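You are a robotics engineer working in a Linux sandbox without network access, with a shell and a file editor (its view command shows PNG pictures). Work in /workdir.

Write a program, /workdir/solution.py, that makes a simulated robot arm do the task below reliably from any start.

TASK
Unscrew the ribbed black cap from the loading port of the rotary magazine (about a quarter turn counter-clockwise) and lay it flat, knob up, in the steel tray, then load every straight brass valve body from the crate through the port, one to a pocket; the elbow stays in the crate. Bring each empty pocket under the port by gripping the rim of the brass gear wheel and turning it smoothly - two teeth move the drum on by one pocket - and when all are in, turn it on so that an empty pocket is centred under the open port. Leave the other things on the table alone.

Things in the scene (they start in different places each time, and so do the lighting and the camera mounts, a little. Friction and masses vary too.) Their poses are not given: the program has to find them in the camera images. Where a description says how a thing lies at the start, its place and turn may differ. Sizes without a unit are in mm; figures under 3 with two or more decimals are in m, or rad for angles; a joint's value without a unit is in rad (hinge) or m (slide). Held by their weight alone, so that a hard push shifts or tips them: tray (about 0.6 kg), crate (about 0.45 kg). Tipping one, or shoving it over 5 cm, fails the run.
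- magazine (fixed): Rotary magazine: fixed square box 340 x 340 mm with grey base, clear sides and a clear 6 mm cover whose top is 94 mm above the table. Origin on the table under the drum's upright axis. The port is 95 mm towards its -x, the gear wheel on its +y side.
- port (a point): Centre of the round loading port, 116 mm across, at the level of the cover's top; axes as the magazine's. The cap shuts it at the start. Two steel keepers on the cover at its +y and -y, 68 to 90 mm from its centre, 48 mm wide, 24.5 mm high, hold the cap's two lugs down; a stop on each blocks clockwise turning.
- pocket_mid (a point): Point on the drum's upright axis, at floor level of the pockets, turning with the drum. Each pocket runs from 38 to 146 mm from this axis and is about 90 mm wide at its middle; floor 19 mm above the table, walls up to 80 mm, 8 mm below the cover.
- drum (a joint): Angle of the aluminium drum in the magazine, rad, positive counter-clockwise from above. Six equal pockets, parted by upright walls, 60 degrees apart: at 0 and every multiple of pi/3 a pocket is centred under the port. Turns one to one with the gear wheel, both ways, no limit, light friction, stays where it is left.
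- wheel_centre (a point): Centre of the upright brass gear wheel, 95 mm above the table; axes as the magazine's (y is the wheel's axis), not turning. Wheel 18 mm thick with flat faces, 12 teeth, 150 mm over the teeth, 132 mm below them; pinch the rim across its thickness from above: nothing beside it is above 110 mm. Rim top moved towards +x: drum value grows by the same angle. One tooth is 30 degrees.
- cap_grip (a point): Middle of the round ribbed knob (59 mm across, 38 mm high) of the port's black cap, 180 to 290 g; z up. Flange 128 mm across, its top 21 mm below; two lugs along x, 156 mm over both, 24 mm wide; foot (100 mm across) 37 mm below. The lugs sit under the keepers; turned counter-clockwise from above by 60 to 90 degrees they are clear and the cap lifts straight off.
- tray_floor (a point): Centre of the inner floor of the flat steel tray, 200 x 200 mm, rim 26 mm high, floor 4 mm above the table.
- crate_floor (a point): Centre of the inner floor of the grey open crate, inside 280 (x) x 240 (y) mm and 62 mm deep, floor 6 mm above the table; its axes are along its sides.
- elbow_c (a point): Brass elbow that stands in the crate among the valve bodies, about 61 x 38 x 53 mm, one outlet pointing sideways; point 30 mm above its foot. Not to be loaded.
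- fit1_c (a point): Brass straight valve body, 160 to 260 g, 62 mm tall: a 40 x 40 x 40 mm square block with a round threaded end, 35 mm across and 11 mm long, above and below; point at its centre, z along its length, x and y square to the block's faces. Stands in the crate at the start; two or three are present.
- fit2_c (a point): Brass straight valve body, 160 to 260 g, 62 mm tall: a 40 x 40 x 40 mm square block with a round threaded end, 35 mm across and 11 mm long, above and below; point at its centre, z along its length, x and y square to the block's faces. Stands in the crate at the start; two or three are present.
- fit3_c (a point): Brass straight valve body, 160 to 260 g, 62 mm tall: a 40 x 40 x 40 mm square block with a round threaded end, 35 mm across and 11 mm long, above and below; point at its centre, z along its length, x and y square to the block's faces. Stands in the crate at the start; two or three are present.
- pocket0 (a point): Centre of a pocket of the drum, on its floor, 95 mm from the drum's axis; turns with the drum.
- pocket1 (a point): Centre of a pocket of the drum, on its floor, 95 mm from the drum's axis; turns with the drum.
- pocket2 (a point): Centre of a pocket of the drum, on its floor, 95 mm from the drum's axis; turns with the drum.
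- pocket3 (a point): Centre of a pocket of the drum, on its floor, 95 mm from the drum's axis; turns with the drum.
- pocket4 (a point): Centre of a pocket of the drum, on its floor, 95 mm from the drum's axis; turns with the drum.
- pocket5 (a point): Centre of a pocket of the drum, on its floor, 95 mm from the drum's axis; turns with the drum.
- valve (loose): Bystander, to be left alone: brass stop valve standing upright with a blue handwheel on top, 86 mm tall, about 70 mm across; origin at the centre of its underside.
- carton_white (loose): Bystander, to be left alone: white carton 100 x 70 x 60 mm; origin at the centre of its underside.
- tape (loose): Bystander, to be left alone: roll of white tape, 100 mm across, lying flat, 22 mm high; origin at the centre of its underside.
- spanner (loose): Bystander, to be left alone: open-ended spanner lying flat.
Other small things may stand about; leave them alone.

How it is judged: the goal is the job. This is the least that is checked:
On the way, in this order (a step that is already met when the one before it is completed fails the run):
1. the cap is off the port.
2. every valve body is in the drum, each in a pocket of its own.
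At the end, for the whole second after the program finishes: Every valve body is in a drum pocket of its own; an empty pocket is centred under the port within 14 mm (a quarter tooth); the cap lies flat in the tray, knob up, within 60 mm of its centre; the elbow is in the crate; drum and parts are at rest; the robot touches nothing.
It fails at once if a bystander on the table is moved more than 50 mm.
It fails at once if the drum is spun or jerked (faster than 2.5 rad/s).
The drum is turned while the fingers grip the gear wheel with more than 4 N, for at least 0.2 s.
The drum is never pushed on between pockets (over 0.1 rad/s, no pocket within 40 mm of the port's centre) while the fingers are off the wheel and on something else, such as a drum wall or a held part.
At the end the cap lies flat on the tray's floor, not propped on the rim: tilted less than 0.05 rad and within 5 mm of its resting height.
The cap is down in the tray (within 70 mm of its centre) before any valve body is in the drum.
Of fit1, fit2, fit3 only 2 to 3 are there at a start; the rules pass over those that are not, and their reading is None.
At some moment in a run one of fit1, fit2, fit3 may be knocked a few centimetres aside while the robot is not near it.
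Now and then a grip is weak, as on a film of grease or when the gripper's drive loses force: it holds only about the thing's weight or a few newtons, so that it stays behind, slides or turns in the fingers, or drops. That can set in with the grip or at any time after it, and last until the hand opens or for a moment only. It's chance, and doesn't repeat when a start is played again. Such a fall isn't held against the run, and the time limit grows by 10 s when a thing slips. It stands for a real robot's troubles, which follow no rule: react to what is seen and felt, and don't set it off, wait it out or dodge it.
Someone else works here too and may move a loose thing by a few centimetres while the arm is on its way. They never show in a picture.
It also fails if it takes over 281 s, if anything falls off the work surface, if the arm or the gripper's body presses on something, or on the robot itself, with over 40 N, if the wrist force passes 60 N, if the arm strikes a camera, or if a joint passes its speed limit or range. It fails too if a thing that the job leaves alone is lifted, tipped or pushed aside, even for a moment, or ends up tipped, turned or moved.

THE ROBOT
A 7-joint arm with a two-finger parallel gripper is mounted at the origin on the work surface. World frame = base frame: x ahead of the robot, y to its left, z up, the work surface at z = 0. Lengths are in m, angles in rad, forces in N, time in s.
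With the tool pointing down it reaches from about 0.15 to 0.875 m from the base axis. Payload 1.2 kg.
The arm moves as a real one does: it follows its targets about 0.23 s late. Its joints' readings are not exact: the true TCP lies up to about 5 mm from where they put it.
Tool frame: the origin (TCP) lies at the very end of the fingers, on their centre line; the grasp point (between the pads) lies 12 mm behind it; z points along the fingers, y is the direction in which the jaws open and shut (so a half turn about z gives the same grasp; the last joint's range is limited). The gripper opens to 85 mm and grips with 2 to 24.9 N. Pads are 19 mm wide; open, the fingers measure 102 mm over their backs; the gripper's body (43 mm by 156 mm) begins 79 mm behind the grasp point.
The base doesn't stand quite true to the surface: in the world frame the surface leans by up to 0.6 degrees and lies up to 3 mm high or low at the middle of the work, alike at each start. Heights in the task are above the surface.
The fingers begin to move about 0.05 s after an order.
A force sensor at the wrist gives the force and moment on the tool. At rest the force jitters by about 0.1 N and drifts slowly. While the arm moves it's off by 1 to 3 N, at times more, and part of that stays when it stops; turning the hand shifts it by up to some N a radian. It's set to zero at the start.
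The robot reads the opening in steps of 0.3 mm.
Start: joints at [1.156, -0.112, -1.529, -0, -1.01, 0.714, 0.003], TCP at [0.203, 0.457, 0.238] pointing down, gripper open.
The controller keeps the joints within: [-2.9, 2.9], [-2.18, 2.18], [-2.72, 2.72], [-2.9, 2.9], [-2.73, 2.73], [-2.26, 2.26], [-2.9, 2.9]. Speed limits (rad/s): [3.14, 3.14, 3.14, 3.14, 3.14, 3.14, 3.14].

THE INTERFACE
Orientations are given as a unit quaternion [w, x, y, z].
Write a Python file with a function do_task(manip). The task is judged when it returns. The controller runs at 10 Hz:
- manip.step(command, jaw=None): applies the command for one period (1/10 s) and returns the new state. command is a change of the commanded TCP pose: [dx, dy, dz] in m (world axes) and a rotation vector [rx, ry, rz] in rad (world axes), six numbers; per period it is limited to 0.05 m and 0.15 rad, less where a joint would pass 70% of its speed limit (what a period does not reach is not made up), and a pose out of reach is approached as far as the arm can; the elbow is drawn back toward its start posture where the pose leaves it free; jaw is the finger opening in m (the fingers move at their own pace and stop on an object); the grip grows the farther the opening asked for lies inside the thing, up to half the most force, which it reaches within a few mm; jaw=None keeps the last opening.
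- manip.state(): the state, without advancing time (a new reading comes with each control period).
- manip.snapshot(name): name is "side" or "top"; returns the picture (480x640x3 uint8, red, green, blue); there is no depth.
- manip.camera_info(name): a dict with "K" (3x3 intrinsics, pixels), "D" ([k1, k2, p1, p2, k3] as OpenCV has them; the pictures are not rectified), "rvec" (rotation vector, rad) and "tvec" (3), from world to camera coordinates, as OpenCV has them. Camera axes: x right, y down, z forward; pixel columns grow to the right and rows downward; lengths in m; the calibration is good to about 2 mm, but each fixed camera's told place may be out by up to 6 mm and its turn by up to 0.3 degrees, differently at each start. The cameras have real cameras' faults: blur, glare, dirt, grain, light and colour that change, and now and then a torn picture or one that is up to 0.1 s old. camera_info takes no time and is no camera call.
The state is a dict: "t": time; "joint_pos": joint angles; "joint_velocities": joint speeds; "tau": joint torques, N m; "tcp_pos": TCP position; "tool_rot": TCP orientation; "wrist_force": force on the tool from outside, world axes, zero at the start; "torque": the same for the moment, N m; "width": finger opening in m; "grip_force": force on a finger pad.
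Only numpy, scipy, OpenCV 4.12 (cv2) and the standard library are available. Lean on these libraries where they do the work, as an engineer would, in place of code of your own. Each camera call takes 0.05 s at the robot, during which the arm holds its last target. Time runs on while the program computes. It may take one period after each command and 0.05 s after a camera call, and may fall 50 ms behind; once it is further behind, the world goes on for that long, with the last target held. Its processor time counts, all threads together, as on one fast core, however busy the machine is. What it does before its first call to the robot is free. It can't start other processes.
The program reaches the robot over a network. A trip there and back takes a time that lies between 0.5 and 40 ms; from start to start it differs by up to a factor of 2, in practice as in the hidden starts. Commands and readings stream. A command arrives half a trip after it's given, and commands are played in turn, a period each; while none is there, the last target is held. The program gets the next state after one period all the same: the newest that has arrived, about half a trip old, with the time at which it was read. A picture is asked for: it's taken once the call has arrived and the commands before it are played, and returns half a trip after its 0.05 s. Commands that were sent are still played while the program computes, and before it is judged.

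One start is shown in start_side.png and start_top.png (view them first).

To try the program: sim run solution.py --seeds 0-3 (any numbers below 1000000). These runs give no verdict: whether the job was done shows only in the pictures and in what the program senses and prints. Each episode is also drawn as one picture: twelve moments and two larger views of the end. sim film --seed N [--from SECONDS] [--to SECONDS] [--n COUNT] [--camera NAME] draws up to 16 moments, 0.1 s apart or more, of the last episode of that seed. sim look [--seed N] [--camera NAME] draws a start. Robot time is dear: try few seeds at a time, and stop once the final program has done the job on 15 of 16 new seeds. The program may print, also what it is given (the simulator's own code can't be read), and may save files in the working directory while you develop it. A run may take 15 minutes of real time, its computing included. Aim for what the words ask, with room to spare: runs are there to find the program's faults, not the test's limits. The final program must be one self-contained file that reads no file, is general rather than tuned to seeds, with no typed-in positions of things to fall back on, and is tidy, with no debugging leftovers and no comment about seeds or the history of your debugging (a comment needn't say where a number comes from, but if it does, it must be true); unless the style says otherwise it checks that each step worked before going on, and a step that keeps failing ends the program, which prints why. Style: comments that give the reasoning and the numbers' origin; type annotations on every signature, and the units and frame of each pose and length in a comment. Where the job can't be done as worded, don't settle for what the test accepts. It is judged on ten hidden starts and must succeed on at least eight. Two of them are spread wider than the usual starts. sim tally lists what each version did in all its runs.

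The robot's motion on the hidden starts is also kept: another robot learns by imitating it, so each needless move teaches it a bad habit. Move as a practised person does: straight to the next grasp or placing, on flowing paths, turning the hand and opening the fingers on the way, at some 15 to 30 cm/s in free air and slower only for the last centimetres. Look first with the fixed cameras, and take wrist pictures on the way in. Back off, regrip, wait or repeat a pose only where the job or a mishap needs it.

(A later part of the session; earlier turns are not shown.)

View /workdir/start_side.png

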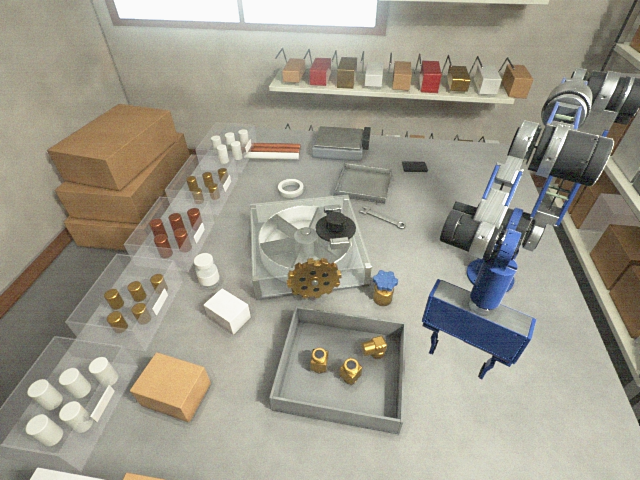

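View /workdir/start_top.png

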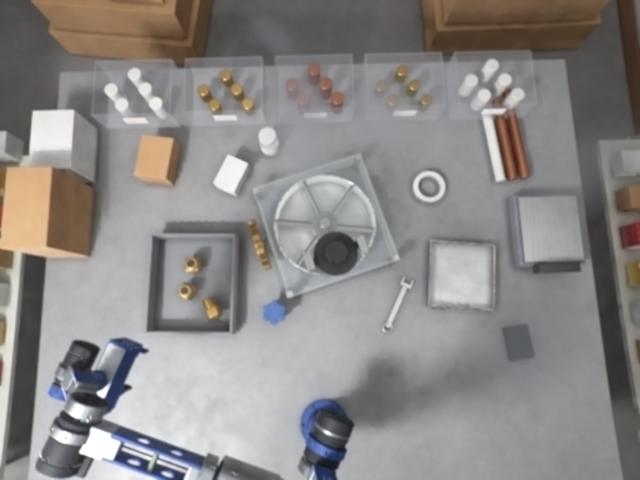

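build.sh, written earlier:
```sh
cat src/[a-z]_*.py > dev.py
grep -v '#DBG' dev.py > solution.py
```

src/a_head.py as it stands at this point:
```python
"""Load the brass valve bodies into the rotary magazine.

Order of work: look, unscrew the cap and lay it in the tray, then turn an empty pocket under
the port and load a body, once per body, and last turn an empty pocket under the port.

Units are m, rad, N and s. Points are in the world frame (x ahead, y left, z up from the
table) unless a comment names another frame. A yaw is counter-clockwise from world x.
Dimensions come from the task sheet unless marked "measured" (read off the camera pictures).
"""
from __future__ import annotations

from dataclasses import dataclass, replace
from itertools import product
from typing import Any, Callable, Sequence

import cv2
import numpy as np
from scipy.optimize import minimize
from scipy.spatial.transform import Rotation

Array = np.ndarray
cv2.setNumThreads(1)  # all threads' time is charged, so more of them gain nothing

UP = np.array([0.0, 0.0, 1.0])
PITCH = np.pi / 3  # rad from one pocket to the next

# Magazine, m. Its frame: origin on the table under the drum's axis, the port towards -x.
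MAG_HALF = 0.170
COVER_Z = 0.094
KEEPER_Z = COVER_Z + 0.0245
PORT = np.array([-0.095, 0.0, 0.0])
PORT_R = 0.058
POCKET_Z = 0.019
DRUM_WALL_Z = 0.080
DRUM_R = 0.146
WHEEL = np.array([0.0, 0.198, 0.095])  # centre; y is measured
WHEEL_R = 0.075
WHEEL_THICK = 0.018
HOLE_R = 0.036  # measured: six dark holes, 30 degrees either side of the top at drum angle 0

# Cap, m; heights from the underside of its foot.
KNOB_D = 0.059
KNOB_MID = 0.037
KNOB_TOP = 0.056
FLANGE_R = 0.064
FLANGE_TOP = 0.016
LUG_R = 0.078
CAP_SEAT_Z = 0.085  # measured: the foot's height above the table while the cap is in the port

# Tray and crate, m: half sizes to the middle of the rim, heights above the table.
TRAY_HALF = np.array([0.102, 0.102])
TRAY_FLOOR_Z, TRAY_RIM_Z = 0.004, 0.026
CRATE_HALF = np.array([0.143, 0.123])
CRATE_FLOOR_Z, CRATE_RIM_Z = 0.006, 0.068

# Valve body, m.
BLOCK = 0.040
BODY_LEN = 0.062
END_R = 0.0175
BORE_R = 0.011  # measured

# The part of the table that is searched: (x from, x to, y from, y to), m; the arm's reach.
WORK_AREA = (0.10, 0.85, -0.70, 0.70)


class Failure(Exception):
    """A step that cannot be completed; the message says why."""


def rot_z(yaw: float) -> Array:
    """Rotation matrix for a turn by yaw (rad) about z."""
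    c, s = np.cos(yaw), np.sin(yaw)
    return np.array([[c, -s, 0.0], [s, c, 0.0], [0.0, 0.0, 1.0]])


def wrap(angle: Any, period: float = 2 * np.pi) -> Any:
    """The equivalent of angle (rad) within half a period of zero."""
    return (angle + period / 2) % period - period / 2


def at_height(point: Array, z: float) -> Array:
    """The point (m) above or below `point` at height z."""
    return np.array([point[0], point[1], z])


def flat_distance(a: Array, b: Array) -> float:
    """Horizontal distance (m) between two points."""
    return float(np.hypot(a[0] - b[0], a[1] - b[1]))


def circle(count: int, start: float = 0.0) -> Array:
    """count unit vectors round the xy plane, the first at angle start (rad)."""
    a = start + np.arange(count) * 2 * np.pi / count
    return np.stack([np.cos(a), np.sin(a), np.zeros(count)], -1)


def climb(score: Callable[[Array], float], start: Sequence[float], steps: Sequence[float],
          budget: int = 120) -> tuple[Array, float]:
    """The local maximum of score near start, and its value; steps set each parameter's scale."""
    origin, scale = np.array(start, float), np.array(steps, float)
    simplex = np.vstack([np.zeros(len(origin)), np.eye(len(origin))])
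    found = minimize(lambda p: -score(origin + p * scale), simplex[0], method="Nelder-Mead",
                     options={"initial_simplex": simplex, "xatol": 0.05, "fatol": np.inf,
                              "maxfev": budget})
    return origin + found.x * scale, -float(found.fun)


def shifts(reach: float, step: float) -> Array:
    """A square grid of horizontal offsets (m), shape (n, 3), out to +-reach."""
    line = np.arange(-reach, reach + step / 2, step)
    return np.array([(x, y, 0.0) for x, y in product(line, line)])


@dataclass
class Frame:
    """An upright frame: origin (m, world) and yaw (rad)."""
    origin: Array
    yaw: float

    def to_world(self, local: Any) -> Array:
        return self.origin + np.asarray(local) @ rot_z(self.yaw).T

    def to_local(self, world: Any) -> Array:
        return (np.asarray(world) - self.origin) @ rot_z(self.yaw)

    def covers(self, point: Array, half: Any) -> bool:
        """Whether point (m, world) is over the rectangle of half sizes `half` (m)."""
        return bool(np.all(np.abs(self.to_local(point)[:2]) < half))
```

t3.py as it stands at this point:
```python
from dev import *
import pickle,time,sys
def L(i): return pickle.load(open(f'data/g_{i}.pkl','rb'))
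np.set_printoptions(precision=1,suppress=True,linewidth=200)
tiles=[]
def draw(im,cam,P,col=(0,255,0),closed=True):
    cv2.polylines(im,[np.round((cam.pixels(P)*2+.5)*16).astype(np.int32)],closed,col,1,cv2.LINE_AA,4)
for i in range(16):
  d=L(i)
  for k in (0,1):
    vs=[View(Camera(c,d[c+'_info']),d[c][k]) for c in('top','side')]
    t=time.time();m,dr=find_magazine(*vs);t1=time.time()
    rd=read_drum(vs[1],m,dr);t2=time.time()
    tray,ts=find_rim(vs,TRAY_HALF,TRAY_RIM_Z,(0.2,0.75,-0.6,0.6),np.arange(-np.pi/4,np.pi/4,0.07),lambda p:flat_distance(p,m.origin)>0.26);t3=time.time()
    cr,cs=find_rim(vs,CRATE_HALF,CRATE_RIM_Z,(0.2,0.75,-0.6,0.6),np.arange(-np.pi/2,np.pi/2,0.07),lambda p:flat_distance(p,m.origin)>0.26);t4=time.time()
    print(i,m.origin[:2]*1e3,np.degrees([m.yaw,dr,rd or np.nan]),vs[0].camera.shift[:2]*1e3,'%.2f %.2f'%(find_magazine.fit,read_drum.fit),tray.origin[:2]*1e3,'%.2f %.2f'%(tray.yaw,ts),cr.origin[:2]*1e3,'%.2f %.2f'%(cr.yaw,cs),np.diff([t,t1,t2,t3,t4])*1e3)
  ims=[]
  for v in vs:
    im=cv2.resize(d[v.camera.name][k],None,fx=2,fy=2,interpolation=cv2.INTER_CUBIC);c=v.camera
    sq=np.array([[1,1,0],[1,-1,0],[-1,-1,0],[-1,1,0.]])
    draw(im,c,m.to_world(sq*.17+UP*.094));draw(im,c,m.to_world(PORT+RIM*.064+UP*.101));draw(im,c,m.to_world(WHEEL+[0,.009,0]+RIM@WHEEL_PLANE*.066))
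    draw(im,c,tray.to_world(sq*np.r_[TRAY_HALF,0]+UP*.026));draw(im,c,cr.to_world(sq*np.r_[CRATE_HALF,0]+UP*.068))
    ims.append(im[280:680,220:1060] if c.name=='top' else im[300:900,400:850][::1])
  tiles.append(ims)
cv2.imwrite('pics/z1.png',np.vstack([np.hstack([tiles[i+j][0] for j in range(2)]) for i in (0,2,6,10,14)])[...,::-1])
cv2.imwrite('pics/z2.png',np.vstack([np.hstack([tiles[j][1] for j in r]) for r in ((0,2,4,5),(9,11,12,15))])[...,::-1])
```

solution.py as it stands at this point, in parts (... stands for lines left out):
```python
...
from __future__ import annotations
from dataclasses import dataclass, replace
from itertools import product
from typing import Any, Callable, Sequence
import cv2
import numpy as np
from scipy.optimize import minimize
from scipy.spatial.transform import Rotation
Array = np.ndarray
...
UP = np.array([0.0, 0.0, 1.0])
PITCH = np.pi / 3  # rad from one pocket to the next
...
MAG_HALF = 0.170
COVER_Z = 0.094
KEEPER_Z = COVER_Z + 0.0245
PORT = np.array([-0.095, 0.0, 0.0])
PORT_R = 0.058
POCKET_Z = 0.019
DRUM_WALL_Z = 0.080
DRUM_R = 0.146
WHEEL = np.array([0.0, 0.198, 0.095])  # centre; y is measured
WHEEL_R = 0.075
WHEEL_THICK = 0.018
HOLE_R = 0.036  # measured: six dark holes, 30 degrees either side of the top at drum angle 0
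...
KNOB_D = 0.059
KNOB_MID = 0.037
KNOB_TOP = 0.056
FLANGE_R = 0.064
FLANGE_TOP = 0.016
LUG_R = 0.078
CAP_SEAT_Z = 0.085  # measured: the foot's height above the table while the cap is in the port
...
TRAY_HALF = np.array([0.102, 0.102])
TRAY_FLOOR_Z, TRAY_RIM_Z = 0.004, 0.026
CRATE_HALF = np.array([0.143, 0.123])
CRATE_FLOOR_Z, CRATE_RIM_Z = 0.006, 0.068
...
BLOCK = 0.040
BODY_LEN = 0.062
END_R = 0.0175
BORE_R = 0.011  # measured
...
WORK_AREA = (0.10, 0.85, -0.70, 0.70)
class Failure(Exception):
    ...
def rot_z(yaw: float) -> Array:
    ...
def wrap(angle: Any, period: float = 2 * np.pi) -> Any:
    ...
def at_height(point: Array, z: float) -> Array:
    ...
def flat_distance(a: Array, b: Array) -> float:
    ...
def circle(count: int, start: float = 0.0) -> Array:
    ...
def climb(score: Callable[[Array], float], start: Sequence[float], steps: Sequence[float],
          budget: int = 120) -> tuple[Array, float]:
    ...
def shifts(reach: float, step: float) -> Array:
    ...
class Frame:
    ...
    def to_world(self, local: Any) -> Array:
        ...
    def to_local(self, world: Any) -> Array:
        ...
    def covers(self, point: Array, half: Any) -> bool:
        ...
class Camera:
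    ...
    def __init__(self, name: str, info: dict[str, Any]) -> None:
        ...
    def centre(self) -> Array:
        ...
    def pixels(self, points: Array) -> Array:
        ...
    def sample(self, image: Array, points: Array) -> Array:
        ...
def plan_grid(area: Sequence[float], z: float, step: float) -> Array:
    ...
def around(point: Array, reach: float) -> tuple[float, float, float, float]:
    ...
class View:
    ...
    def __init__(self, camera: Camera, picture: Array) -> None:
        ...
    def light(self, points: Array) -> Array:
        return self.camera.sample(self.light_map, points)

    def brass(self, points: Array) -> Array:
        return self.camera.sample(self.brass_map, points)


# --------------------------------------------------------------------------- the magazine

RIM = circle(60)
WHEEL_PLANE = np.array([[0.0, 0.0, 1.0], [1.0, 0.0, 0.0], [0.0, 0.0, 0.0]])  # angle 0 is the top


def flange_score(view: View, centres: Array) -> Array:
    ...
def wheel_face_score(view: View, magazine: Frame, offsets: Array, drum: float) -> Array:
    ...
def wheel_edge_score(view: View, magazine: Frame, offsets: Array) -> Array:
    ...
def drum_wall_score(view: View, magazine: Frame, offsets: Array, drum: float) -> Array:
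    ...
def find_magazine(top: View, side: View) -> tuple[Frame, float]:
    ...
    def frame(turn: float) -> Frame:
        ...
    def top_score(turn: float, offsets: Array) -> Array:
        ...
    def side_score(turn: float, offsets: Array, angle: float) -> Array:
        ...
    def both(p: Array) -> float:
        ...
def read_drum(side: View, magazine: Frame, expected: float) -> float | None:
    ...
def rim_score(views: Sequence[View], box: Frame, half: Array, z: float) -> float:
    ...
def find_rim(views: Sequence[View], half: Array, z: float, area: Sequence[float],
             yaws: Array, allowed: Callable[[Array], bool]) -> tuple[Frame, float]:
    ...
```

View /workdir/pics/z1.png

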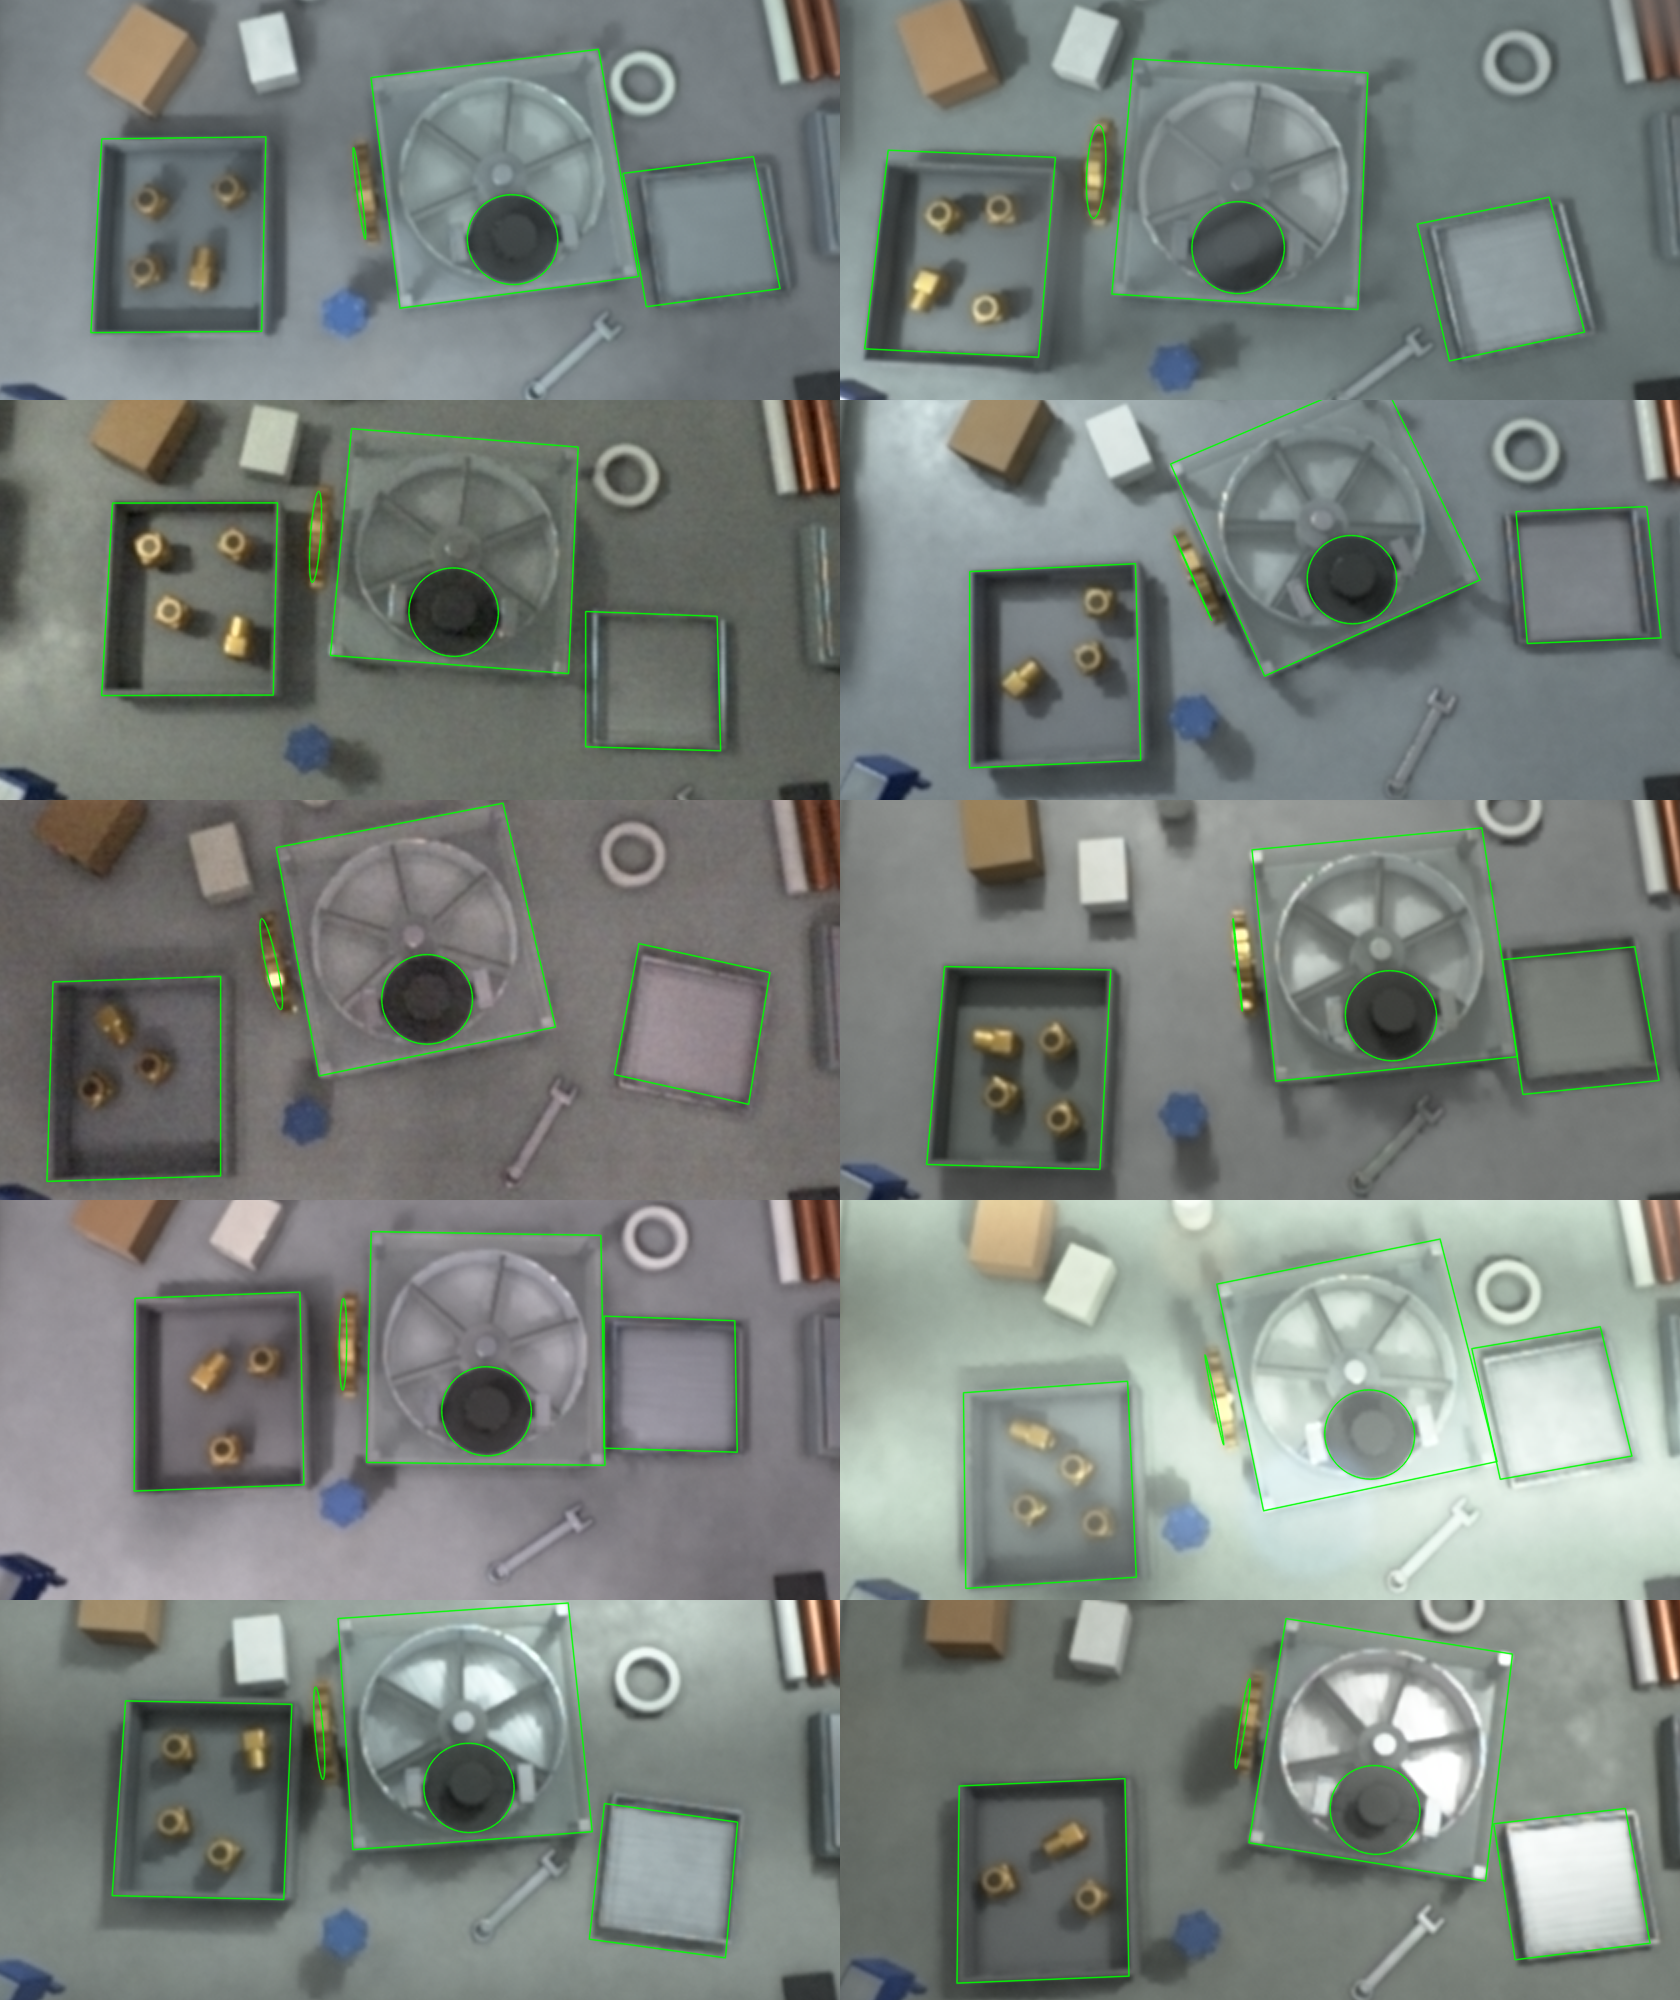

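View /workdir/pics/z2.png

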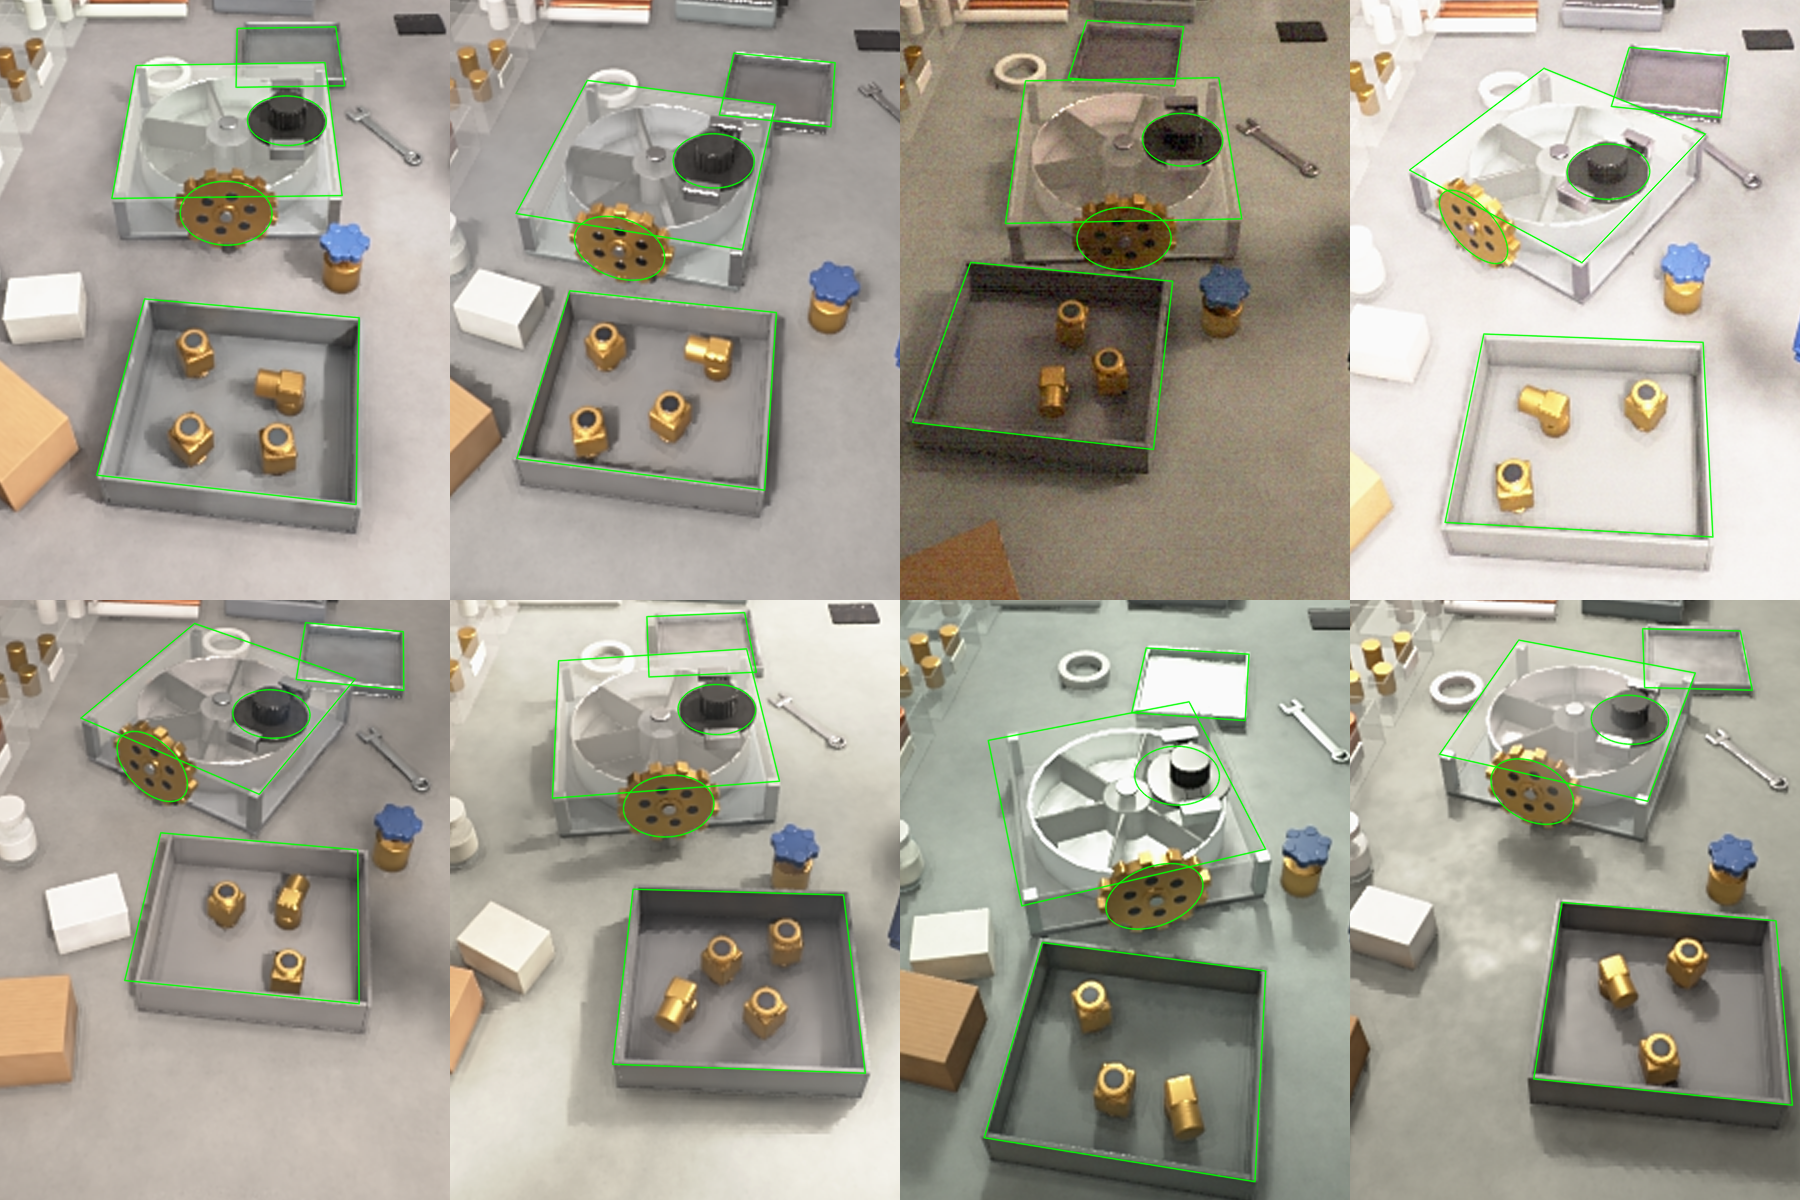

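```bash
cd /workdir; python3 - <<'E'
p='src/b_vision.py';s=open(p).read()
a=s.index("# --------------------------------------------------------------------------- the magazine")
s=s[:a].rstrip()+'''

    def edge(self, points: Array, across: Array) -> Array:
        """Strength, 0 to 1, of an edge of either sign along points (..., n, 3); across in m.

        The step is capped and the root taken, so that a whole faint outline outweighs a few
        strong edges.
        """
        step = np.clip(self.light(points + across) - self.light(points - across), -0.2, 0.2)
        return np.sqrt(np.abs(step.mean(-1)) / 0.2)


def rectangle(half: Any, z: float, count: int = 12) -> tuple[Array, Array]:
    """Points (4, count, 3) on a rectangle's sides at height z (m), and their outward normals."""
    out = circle(4)[:, None, :]
    along = np.cross(UP, out) * np.linspace(-0.88, 0.88, count)[:, None]
    return (out + along) * np.append(half, 0.0) + z * UP, out


# --------------------------------------------------------------------------- the magazine

ARCS = circle(60).reshape(12, 5, 3)
WHEEL_PLANE = np.array([[0.0, 0.0, 1.0], [1.0, 0.0, 0.0], [0.0, 0.0, 0.0]])  # angle 0 is the top
COVER_EDGE, COVER_OUT = rectangle((MAG_HALF, MAG_HALF), COVER_Z)
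WHEEL_DISC = np.vstack([circle(12) * 0.058, circle(6) * 0.03]) @ WHEEL_PLANE  # m from its centre


def flange_score(view: View, centres: Array) -> Array:
    """Fit of the cap's flange with its top's centre at each of centres (m). Glare can whiten it."""
    return view.edge(centres[..., None, None, :] + ARCS * FLANGE_R, ARCS * 0.003).mean(-1)


def housing_score(view: View, magazine: Frame, offsets: Array) -> Array:
    """Fit of the cover's outline and the shut cap, for each world offset (m)."""
    outline = view.edge(offsets[..., None, None, :] + magazine.to_world(COVER_EDGE),
                        COVER_OUT @ rot_z(magazine.yaw).T * 0.003).mean(-1)
    cap = magazine.to_world(PORT + (CAP_SEAT_Z + FLANGE_TOP) * UP)
    return outline + 1.5 * flange_score(view, cap + offsets)


def wheel_face_score(view: View, magazine: Frame, offsets: Array, drum: float) -> Array:
    """Fit of the wheel's six holes at drum angle `drum` (rad), for each world offset (m)."""
    holes = WHEEL + [0.0, WHEEL_THICK / 2, 0.0] + circle(6, drum + PITCH / 2) @ WHEEL_PLANE * HOLE_R
    # The holes are 16 mm across (measured), and both darker and less yellow than the face.
    rings = np.array([0.004, 0.012])[:, None, None, None] * (circle(8) @ WHEEL_PLANE)
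    points = offsets[..., None, None, None, :] + magazine.to_world(holes[:, None] + rings)
    darker = np.clip(np.diff(view.light(points), axis=-3), -0.5, 0.5)
    return (darker + np.diff(view.brass(points), axis=-3) / 2).mean((-1, -2, -3))


def wheel_outline_score(view: View, centres: Array, yaw: float) -> Array:
    """Brass on a wheel at each of centres (m) with the given yaw, less brass just beside it."""
    beside = np.array([[x, y, 0.0] for x, y in product((-0.088, 0.088), (-0.005, 0.005))])
    on, off = (view.brass(centres[..., None, :] + p @ rot_z(yaw).T).mean(-1)
               for p in (WHEEL_DISC, beside))
    return on - off


def drum_wall_score(view: View, magazine: Frame, offsets: Array, drum: float) -> Array:
    """Fit of the drum's walls, thin dark lines from above, for each world offset (m)."""
    along = circle(6, drum + PITCH / 2)
    lines = np.linspace(0.05, 0.135, 10)[:, None, None] * along + DRUM_WALL_Z * UP
    lines = lines + np.array([-0.007, 0.0, 0.007])[:, None, None, None] * np.cross(UP, along)
    light = view.light(offsets[..., None, None, None, :] + magazine.to_world(lines))
    return np.clip(np.diff(light, 2, axis=-3) / 0.2, -1.0, 1.0).mean((-1, -2, -3))


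def peaks(score: Array, spacing: int, count: int) -> Array:
    """Indices (n, 2) of the highest local maxima of a map, best first; spacing in cells."""
    found = np.argwhere((score > 0) & (score == cv2.dilate(score, np.ones((spacing, spacing)))))
    return found[np.argsort(-score[tuple(found.T)])[:count]]


def find_magazine(top: View, side: View) -> tuple[Frame, float]:
    """The magazine's frame and the drum angle (rad, modulo a pitch), with the cap still on.

    Each camera's told pose is some mm out, so the model is placed in each picture separately.
    The mean is taken as the truth, and each camera keeps its difference from it as its shift.
    """
    # The wheel comes first, since colour survives glare better than the grey parts' edges do.
    grid = plan_grid(WORK_AREA, WHEEL[2], 0.005)
    blobs = cv2.blur(top.brass(grid), (15, 15)) * cv2.blur(side.brass(grid), (15, 15))
    centres = (grid[tuple(peaks(blobs, 13, 6).T)][:, None] + shifts(0.024, 0.008)).reshape(-1, 3)
    yaws = np.arange(-np.pi / 2, np.pi / 2, 0.08)
    table = np.array([sum(wheel_outline_score(v, centres, yaw) for v in (top, side)) for yaw in yaws])
    i, j = np.unravel_index(table.argmax(), table.shape)
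    wheel = centres[j]

    def frame(yaw: float) -> Frame:
        return Frame(wheel - rot_z(yaw) @ WHEEL, yaw)

    def top_score(yaw: float, offsets: Array) -> Array:
        return housing_score(top, frame(yaw), offsets) + wheel_outline_score(top, wheel + offsets, yaw)

    # The housing fixes the yaw; the wheel's holes then give the side view's offset and the drum.
    near, angles = shifts(0.012, 0.004), np.arange(0.0, PITCH, PITCH / 8)
    turns = yaws[i] + np.arange(-0.16, 0.17, 0.02)
    table = np.array([top_score(yaw, near) for yaw in turns])
    i, j = np.unravel_index(table.argmax(), table.shape)
    yaw, top_shift = turns[i], near[j]
    near = shifts(0.02, 0.004)
    table = np.array([wheel_face_score(side, frame(yaw), near, angle) for angle in angles])
    i, j = np.unravel_index(table.argmax(), table.shape)

    def both(p: Array) -> float:
        seen_top, seen_side = np.append(p[2:4], 0.0), np.append(p[4:6], 0.0)
        return float(top_score(p[0], seen_top) + drum_wall_score(top, frame(p[0]), seen_top, p[1])
                     + housing_score(side, frame(p[0]), seen_side)
                     + 2 * wheel_face_score(side, frame(p[0]), seen_side, p[1]))

    best, fit = climb(both, [yaw, angles[i], *top_shift[:2], *near[j][:2]],
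                      [0.015, 0.05] + [0.002] * 4, 200)
    find_magazine.fit = fit  #DBG
    if fit < 4.0:
        raise Failure("the magazine with its cap and gear wheel is not to be seen")
    mean = np.append(best[2:4] + best[4:6], 0.0) / 2
    top.camera.shift += np.append(best[2:4], 0.0) - mean
    side.camera.shift += np.append(best[4:6], 0.0) - mean
    return Frame(frame(best[0]).origin + mean, float(best[0])), float(wrap(best[1], PITCH))


def read_drum(side: View, magazine: Frame, expected: float) -> float | None:
    """The drum angle (rad) nearest `expected`, from the wheel's holes; None if they are hidden."""
    angles = expected + np.arange(-PITCH / 2, PITCH / 2, PITCH / 10)
    start = max(angles, key=lambda a: wheel_face_score(side, magazine, np.zeros(3), a))
    best, fit = climb(lambda p: wheel_face_score(side, magazine, np.append(p[1:], 0.0), p[0]),
                      [start, 0.0, 0.0], [0.04, 0.001, 0.001], 40)
    read_drum.fit = fit  #DBG
    return float(expected + wrap(best[0] - expected, PITCH)) if fit > 0.2 else None


# --------------------------------------------------------------------------- tray and crate

@dataclass
class BoxShape:
    """An open box, m: inner half sizes, wall thickness, heights of floor and rim."""
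    half: Array
    wall: float
    floor_z: float
    rim_z: float


TRAY = BoxShape(np.array([0.100, 0.100]), 0.003, 0.004, 0.026)  # the walls' thickness is measured
CRATE = BoxShape(np.array([0.140, 0.120]), 0.005, 0.006, 0.068)


def box_score(views: Sequence[View], box: Frame, shape: BoxShape, offsets: Array) -> Array:
    """Fit of each wall's rim and of the foot of its visible face, for each world offset (m)."""
    total = 0.0
    for view in views:
        rim, out = rectangle(shape.half + shape.wall / 2, shape.rim_z)
        outside = ((box.to_local(view.camera.centre) - rim[:, :1]) * out).sum(-1, keepdims=True) > 0
        foot = np.where(outside, rectangle(shape.half + shape.wall, 0.0)[0],
                        rectangle(shape.half, shape.floor_z)[0])
        lines = np.array([rim - out * 0.003, rim + out * 0.003, foot])  # a rim has two edges
        edges = view.edge(offsets[..., None, None, None, :] + box.to_world(lines),
                          out @ rot_z(box.yaw).T * 0.003)
        total = total + edges.mean((-1, -2))
    return total / len(views)


def refine_box(views: Sequence[View], guess: Frame, shape: BoxShape) -> tuple[Frame, float]:
    """The box's frame, searched for within 2 cm of guess, and its fit (0 to 1)."""
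    near = shifts(0.02, 0.004)
    start = guess.origin + near[box_score(views, guess, shape, near).argmax()]
    best, fit = climb(lambda p: box_score(views, Frame(at_height(p, 0.0), p[2]), shape, np.zeros(3)),
                      [start[0], start[1], guess.yaw], [0.002, 0.002, 0.02], 40)
    return Frame(at_height(best, 0.0), float(best[2])), fit


def find_box(views: Sequence[View], shape: BoxShape, area: Sequence[float], yaws: Array,
             allowed: Callable[[Array], bool]) -> tuple[Frame, float]:
    """The best fitting box with an allowed centre (m) in area and about one of yaws; its fit."""
    step = 0.006
    centre = np.array([area[0] + area[1], area[2] + area[3], 0.0]) / 2
    reach = max(area[1] - area[0], area[3] - area[2]) * 0.55 + shape.half.max() + 0.02
    local = plan_grid(around(np.zeros(3), reach), shape.rim_z, step)
    span = np.round((shape.half + shape.wall / 2) / step).astype(int)
    plans = [view.light(local + centre) for view in views]
    guesses = []
    for yaw in yaws:
        # Turn the plan so that the rim would lie along its rows and columns; a long straight
        # edge then survives averaging along its length, and all four must be there.
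        turn = cv2.getRotationMatrix2D((reach / step, reach / step), -np.degrees(yaw), 1.0)
        score = np.zeros(local.shape[:2], np.float32)
        for plan in plans:
            turned = cv2.warpAffine(plan, turn, plan.shape, borderMode=cv2.BORDER_REPLICATE)
            walls = 1.0
            for axis in (0, 1):
                slope = np.clip(cv2.Sobel(turned, -1, axis, 1 - axis, ksize=1), -0.2, 0.2)
                length = 2 * span[1 - axis] - 3
                edge = np.abs(cv2.blur(slope, (1, length) if axis else (length, 1)))
                edge = np.abs(cv2.blur(edge, (3, 1) if axis else (1, 3)))
                walls = walls * np.roll(edge, span[axis], axis) * np.roll(edge, -span[axis], axis)
            score += np.sqrt(np.sqrt(walls))
        for peak in peaks(score, 9, 12):
            place = at_height(Frame(centre, yaw).to_world(local[tuple(peak)]), 0.0)
            if area[0] < place[0] < area[1] and area[2] < place[1] < area[3] and allowed(place):
                guesses.append((score[tuple(peak)], place[0], place[1], yaw))
                break
    if not guesses:
        return Frame(centre, 0.0), 0.0
    _, x, y, yaw = max(guesses)
    return refine_box(views, Frame(np.array([x, y, 0.0]), yaw), shape)


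'''
open(p,'w').write(s)
p='src/a_head.py';s=open(p).read()
a=s.index("# Tray and crate, m");b=s.index("# Valve body, m")
open(p,'w').write(s[:a]+s[b:])
s=open('t3.py').read()
a=s.index("    tray,ts=");b=s.index("    print(i")
s=s[:a]+'''    cr,cs=find_box(vs,CRATE,(0.2,0.75,0.1,0.6),np.arange(-np.pi/2,np.pi/2,0.09),lambda p:flat_distance(p,m.origin)>0.26);t3=time.time()
    tray,ts=find_box(vs,TRAY,(0.2,0.75,-0.6,0.6),np.arange(-np.pi/4,np.pi/4,0.09),lambda p:flat_distance(p,m.origin)>0.26 and flat_distance(p,cr.origin)>.2);t4=time.time()
'''+s[b:]
s=s.replace('TRAY_HALF','TRAY.half+.002').replace('CRATE_HALF','CRATE.half+.003').replace('RIM*','circle(60)*').replace('RIM@','circle(60)@').replace("(0,2,6,10,14)","(0,2,10,14)")
open('t3.py','w').write(s)
E
sh build.sh; python3 t3.py
```

View /workdir/pics/z1.png

```text
0 [ 554.1 -107. ] [ 6.  15.5 16.1] [-1.7  6.1] 7.45 0.77 [ 473.7 -419.5] 0.09 0.59 [483.1 364.3] -0.01 0.81 [584.8  14.9 223.1 291.9]
Traceback (most recent call last):
  File "/workdir/t3.py", line 12, in <module>
    t=time.time();m,dr=find_magazine(*vs);t1=time.time()
                       ~~~~~~~~~~~~~^^^^^
  File "/workdir/dev.py", line 308, in find_magazine
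    raise Failure("the magazine with its cap and gear wheel is not to be seen")
dev.Failure: the magazine with its cap and gear wheel is not to be seen
```

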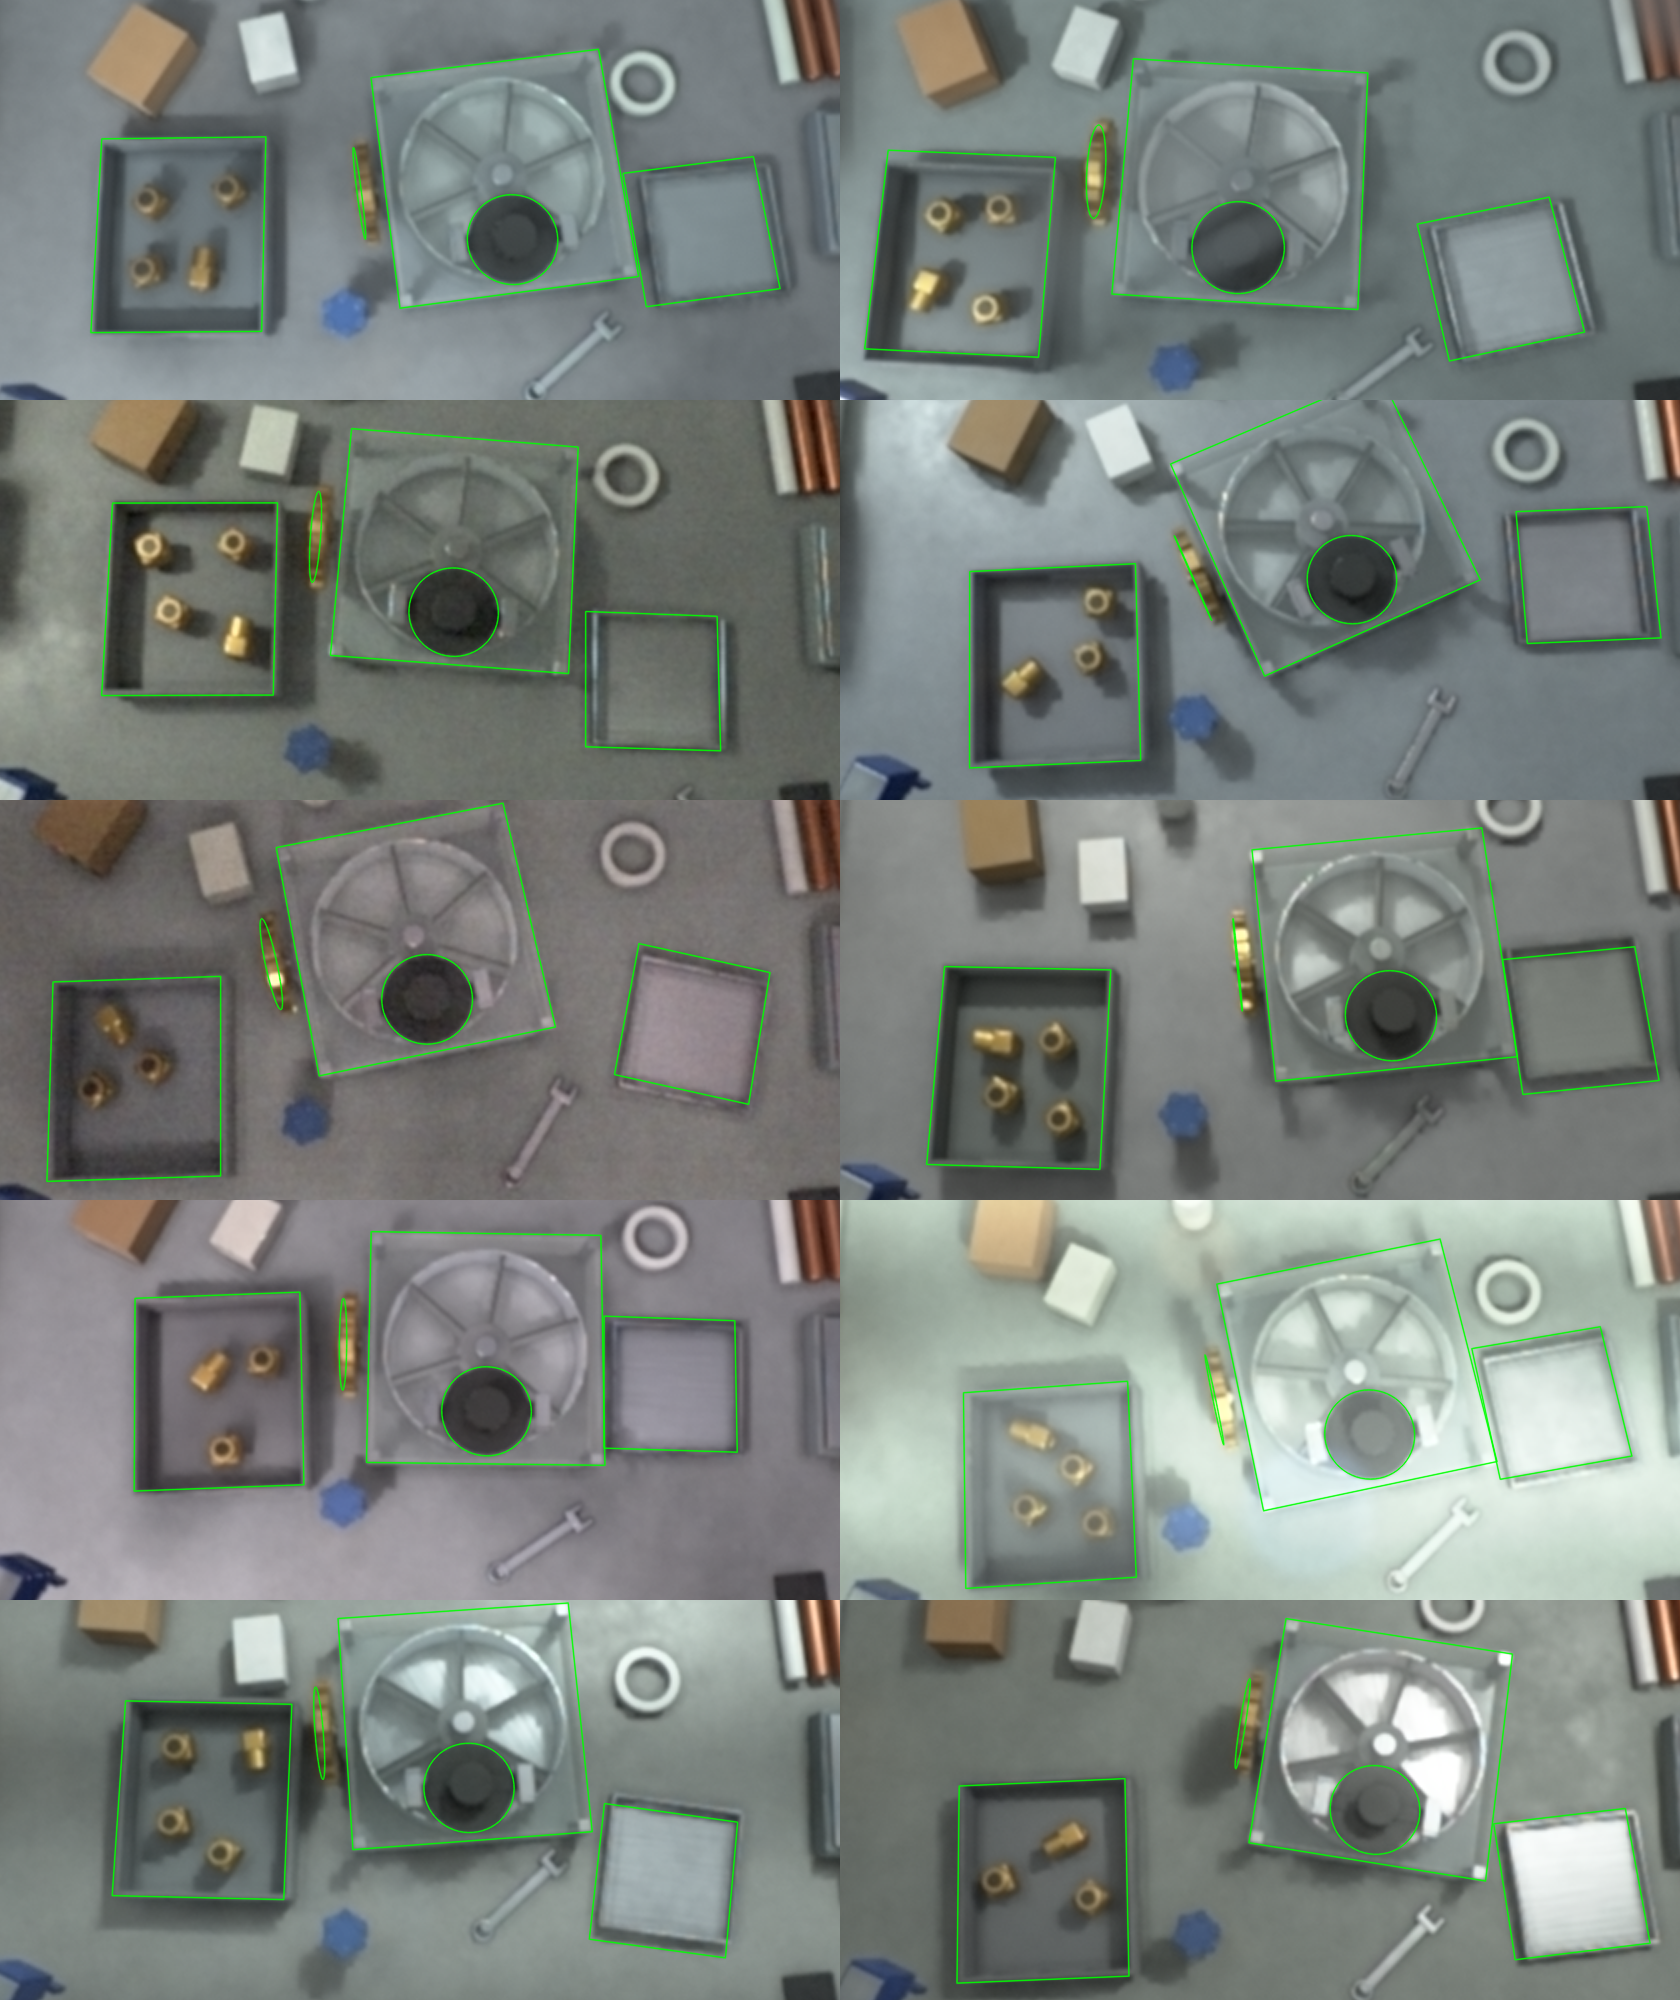

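```bash
cd /workdir; python3 - <<'E'
p='src/b_vision.py';s=open(p).read()
a=s.index("def wheel_outline_score");b=s.index("def drum_wall_score")
s=s[:a]+'''def wheel_edge_score(top: View, centres: Array, yaw: float) -> Array:
    """Fit of the wheel, a thin brass bar from above, at each of centres (m) with the given yaw."""
    ends = [[x, y, 0.0] for x, y in product((-0.088, 0.088), (-0.005, 0.005))]
    flanks = [[x, y, 0.0] for x, y in product((-0.04, 0.0, 0.04), (-0.03, 0.03))]
    on, past, beside = (top.brass(centres[..., None, :] + p @ rot_z(yaw).T).mean(-1)
                        for p in (WHEEL_DISC, np.array(ends), np.array(flanks)))
    return on - past / 2 - beside


'''+s[b:]
s=s.replace('''    table = np.array([sum(wheel_outline_score(v, centres, yaw) for v in (top, side)) for yaw in yaws])
''','''    table = np.array([wheel_edge_score(top, centres, yaw)
                      * side.brass(centres[:, None] + WHEEL_DISC @ rot_z(yaw).T).mean(-1)
                      for yaw in yaws])
''').replace("wheel_outline_score(top, wheel","wheel_edge_score(top, wheel")
s=s.replace("yaws = np.arange(-np.pi / 2, np.pi / 2, 0.08)","yaws = np.arange(-np.pi / 2, np.pi / 2, 0.08)  # the port is on the half that faces the robot")
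open(p,'w').write(s)
E
sh build.sh; python3 t3.py
```

```text
0 [ 554.1 -107. ] [ 6.  15.5 16.1] [-1.7  6.1] 7.45 0.77 [ 473.7 -419.5] 0.09 0.59 [483.1 364.3] -0.01 0.81 [619.3  25.1 239.7 264. ]
0 [ 554.  -106.9] [ 5.9 15.6 15.8] [-1.6  6.3] 7.43 0.77 [ 473.6 -419.5] 0.09 0.59 [483.2 364.3] -0.01 0.81 [574.7  30.1 246.6 262.3]
1 [546.3  28.2] [-3.6 23.8 23.8] [3.6 0.2] 7.15 0.81 [ 415.  -370.8] 0.18 0.69 [450.4 432.4] -0.06 0.80 [531.   30.1 258.4 276.1]
1 [546.3  28.3] [-3.6 23.7 23.8] [3.7 0.2] 7.14 0.81 [ 415.  -370.9] 0.18 0.69 [450.5 432.4] -0.06 0.80 [621.4  28.9 217.2 248.6]
2 [602.1 -46.6] [-4.3 27.3 27.6] [ 0.2 -2.4] 7.06 0.72 [ 425.9 -361.8] -0.02 0.70 [529.  341.8] 0.02 0.83 [624.2  31.1 243.8 276.3]
2 [602.4 -46.4] [-4.  27.2 27.4] [ 0.2 -2.6] 7.08 0.72 [ 423.7 -361.8] -0.01 0.72 [529.1 341.8] 0.02 0.84 [666.6  24.2 255.4 293.8]
3 [620.  -60.8] [ 25.3 -25.5 -26.3] [ 0.  -0.3] 7.00 0.73 [ 545.4 -452. ] 0.08 0.74 [403.8 327.5] 0.07 0.81 [616.2  29.  242.9 289.8]
3 [620.  -60.6] [ 25.3 -25.5 -26.4] [-0.  -0.2] 6.99 0.72 [ 545.2 -452.4] 0.08 0.74 [403.8 327.5] 0.07 0.81 [541.6  39.  224.9 265.6]
4 [535.7 -91.7] [  6.7 -16.7 -16.5] [-3.  -1.2] 7.21 0.70 [ 572.1 -447.5] -0.01 0.70 [602.5 279.1] -0.03 0.68 [571.1  33.9 226.6 274.6]
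4 [535.4 -91.7] [  6.7 -16.6 -15.6] [-2.8 -1.1] 7.12 0.66 [ 572.  -447.6] -0.01 0.70 [598.3 279.2] -0.02 0.71 [526.5  25.3 224.  281. ]
5 [576.3 -73.6] [-29.4  24.6  24.2] [-0.   0.9] 6.41 0.44 [ 408.9 -390.6] -0.06 0.69 [487.  389.9] 0.04 0.68 [616.4  24.7 233.6 252.5]
5 [576.5 -73.6] [-29.3  24.5  24.2] [0.  0.9] 6.42 0.44 [ 409.2 -390.4] -0.06 0.69 [487.2 389.9] 0.04 0.68 [520.4  27.8 231.2 290.1]
6 [619.5  11.8] [ 12.2 -28.5 -28.9] [-1.6 -0.4] 7.65 0.84 [ 494.1 -403.9] -0.22 0.56 [414.8 412.6] 0.04 0.73 [468.3  25.3 218.2 278.8]
6 [619.6  11.7] [ 12.2 -28.6 -29.3] [-1.8 -0.5] 7.63 0.83 [ 500.9 -405. ] -0.23 0.55 [414.6 408.8] 0.05 0.73 [547.1  26.  222.8 273.8]
7 [ 594.  -143.8] [ 7.1 21.6 21.2] [-0.4 -1.2] 6.92 0.76 [ 515.9 -453.7] 0.13 0.69 [421.9 369.2] 0.01 0.83 [737.3  33.1 248.3 253.1]
7 [ 594.3 -143.9] [ 7.1 21.6 21.3] [-0.4 -0.7] 6.95 0.77 [ 515.7 -453.9] 0.13 0.69 [422.  369.5] 0.01 0.82 [548.7  29.8 252.  265. ]
Traceback (most recent call last):
  File "/workdir/t3.py", line 12, in <module>
    t=time.time();m,dr=find_magazine(*vs);t1=time.time()
                       ~~~~~~~~~~~~~^^^^^
  File "/workdir/dev.py", line 311, in find_magazine
    raise Failure("the magazine with its cap and gear wheel is not to be seen")
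dev.Failure: the magazine with its cap and gear wheel is not to be seen
```

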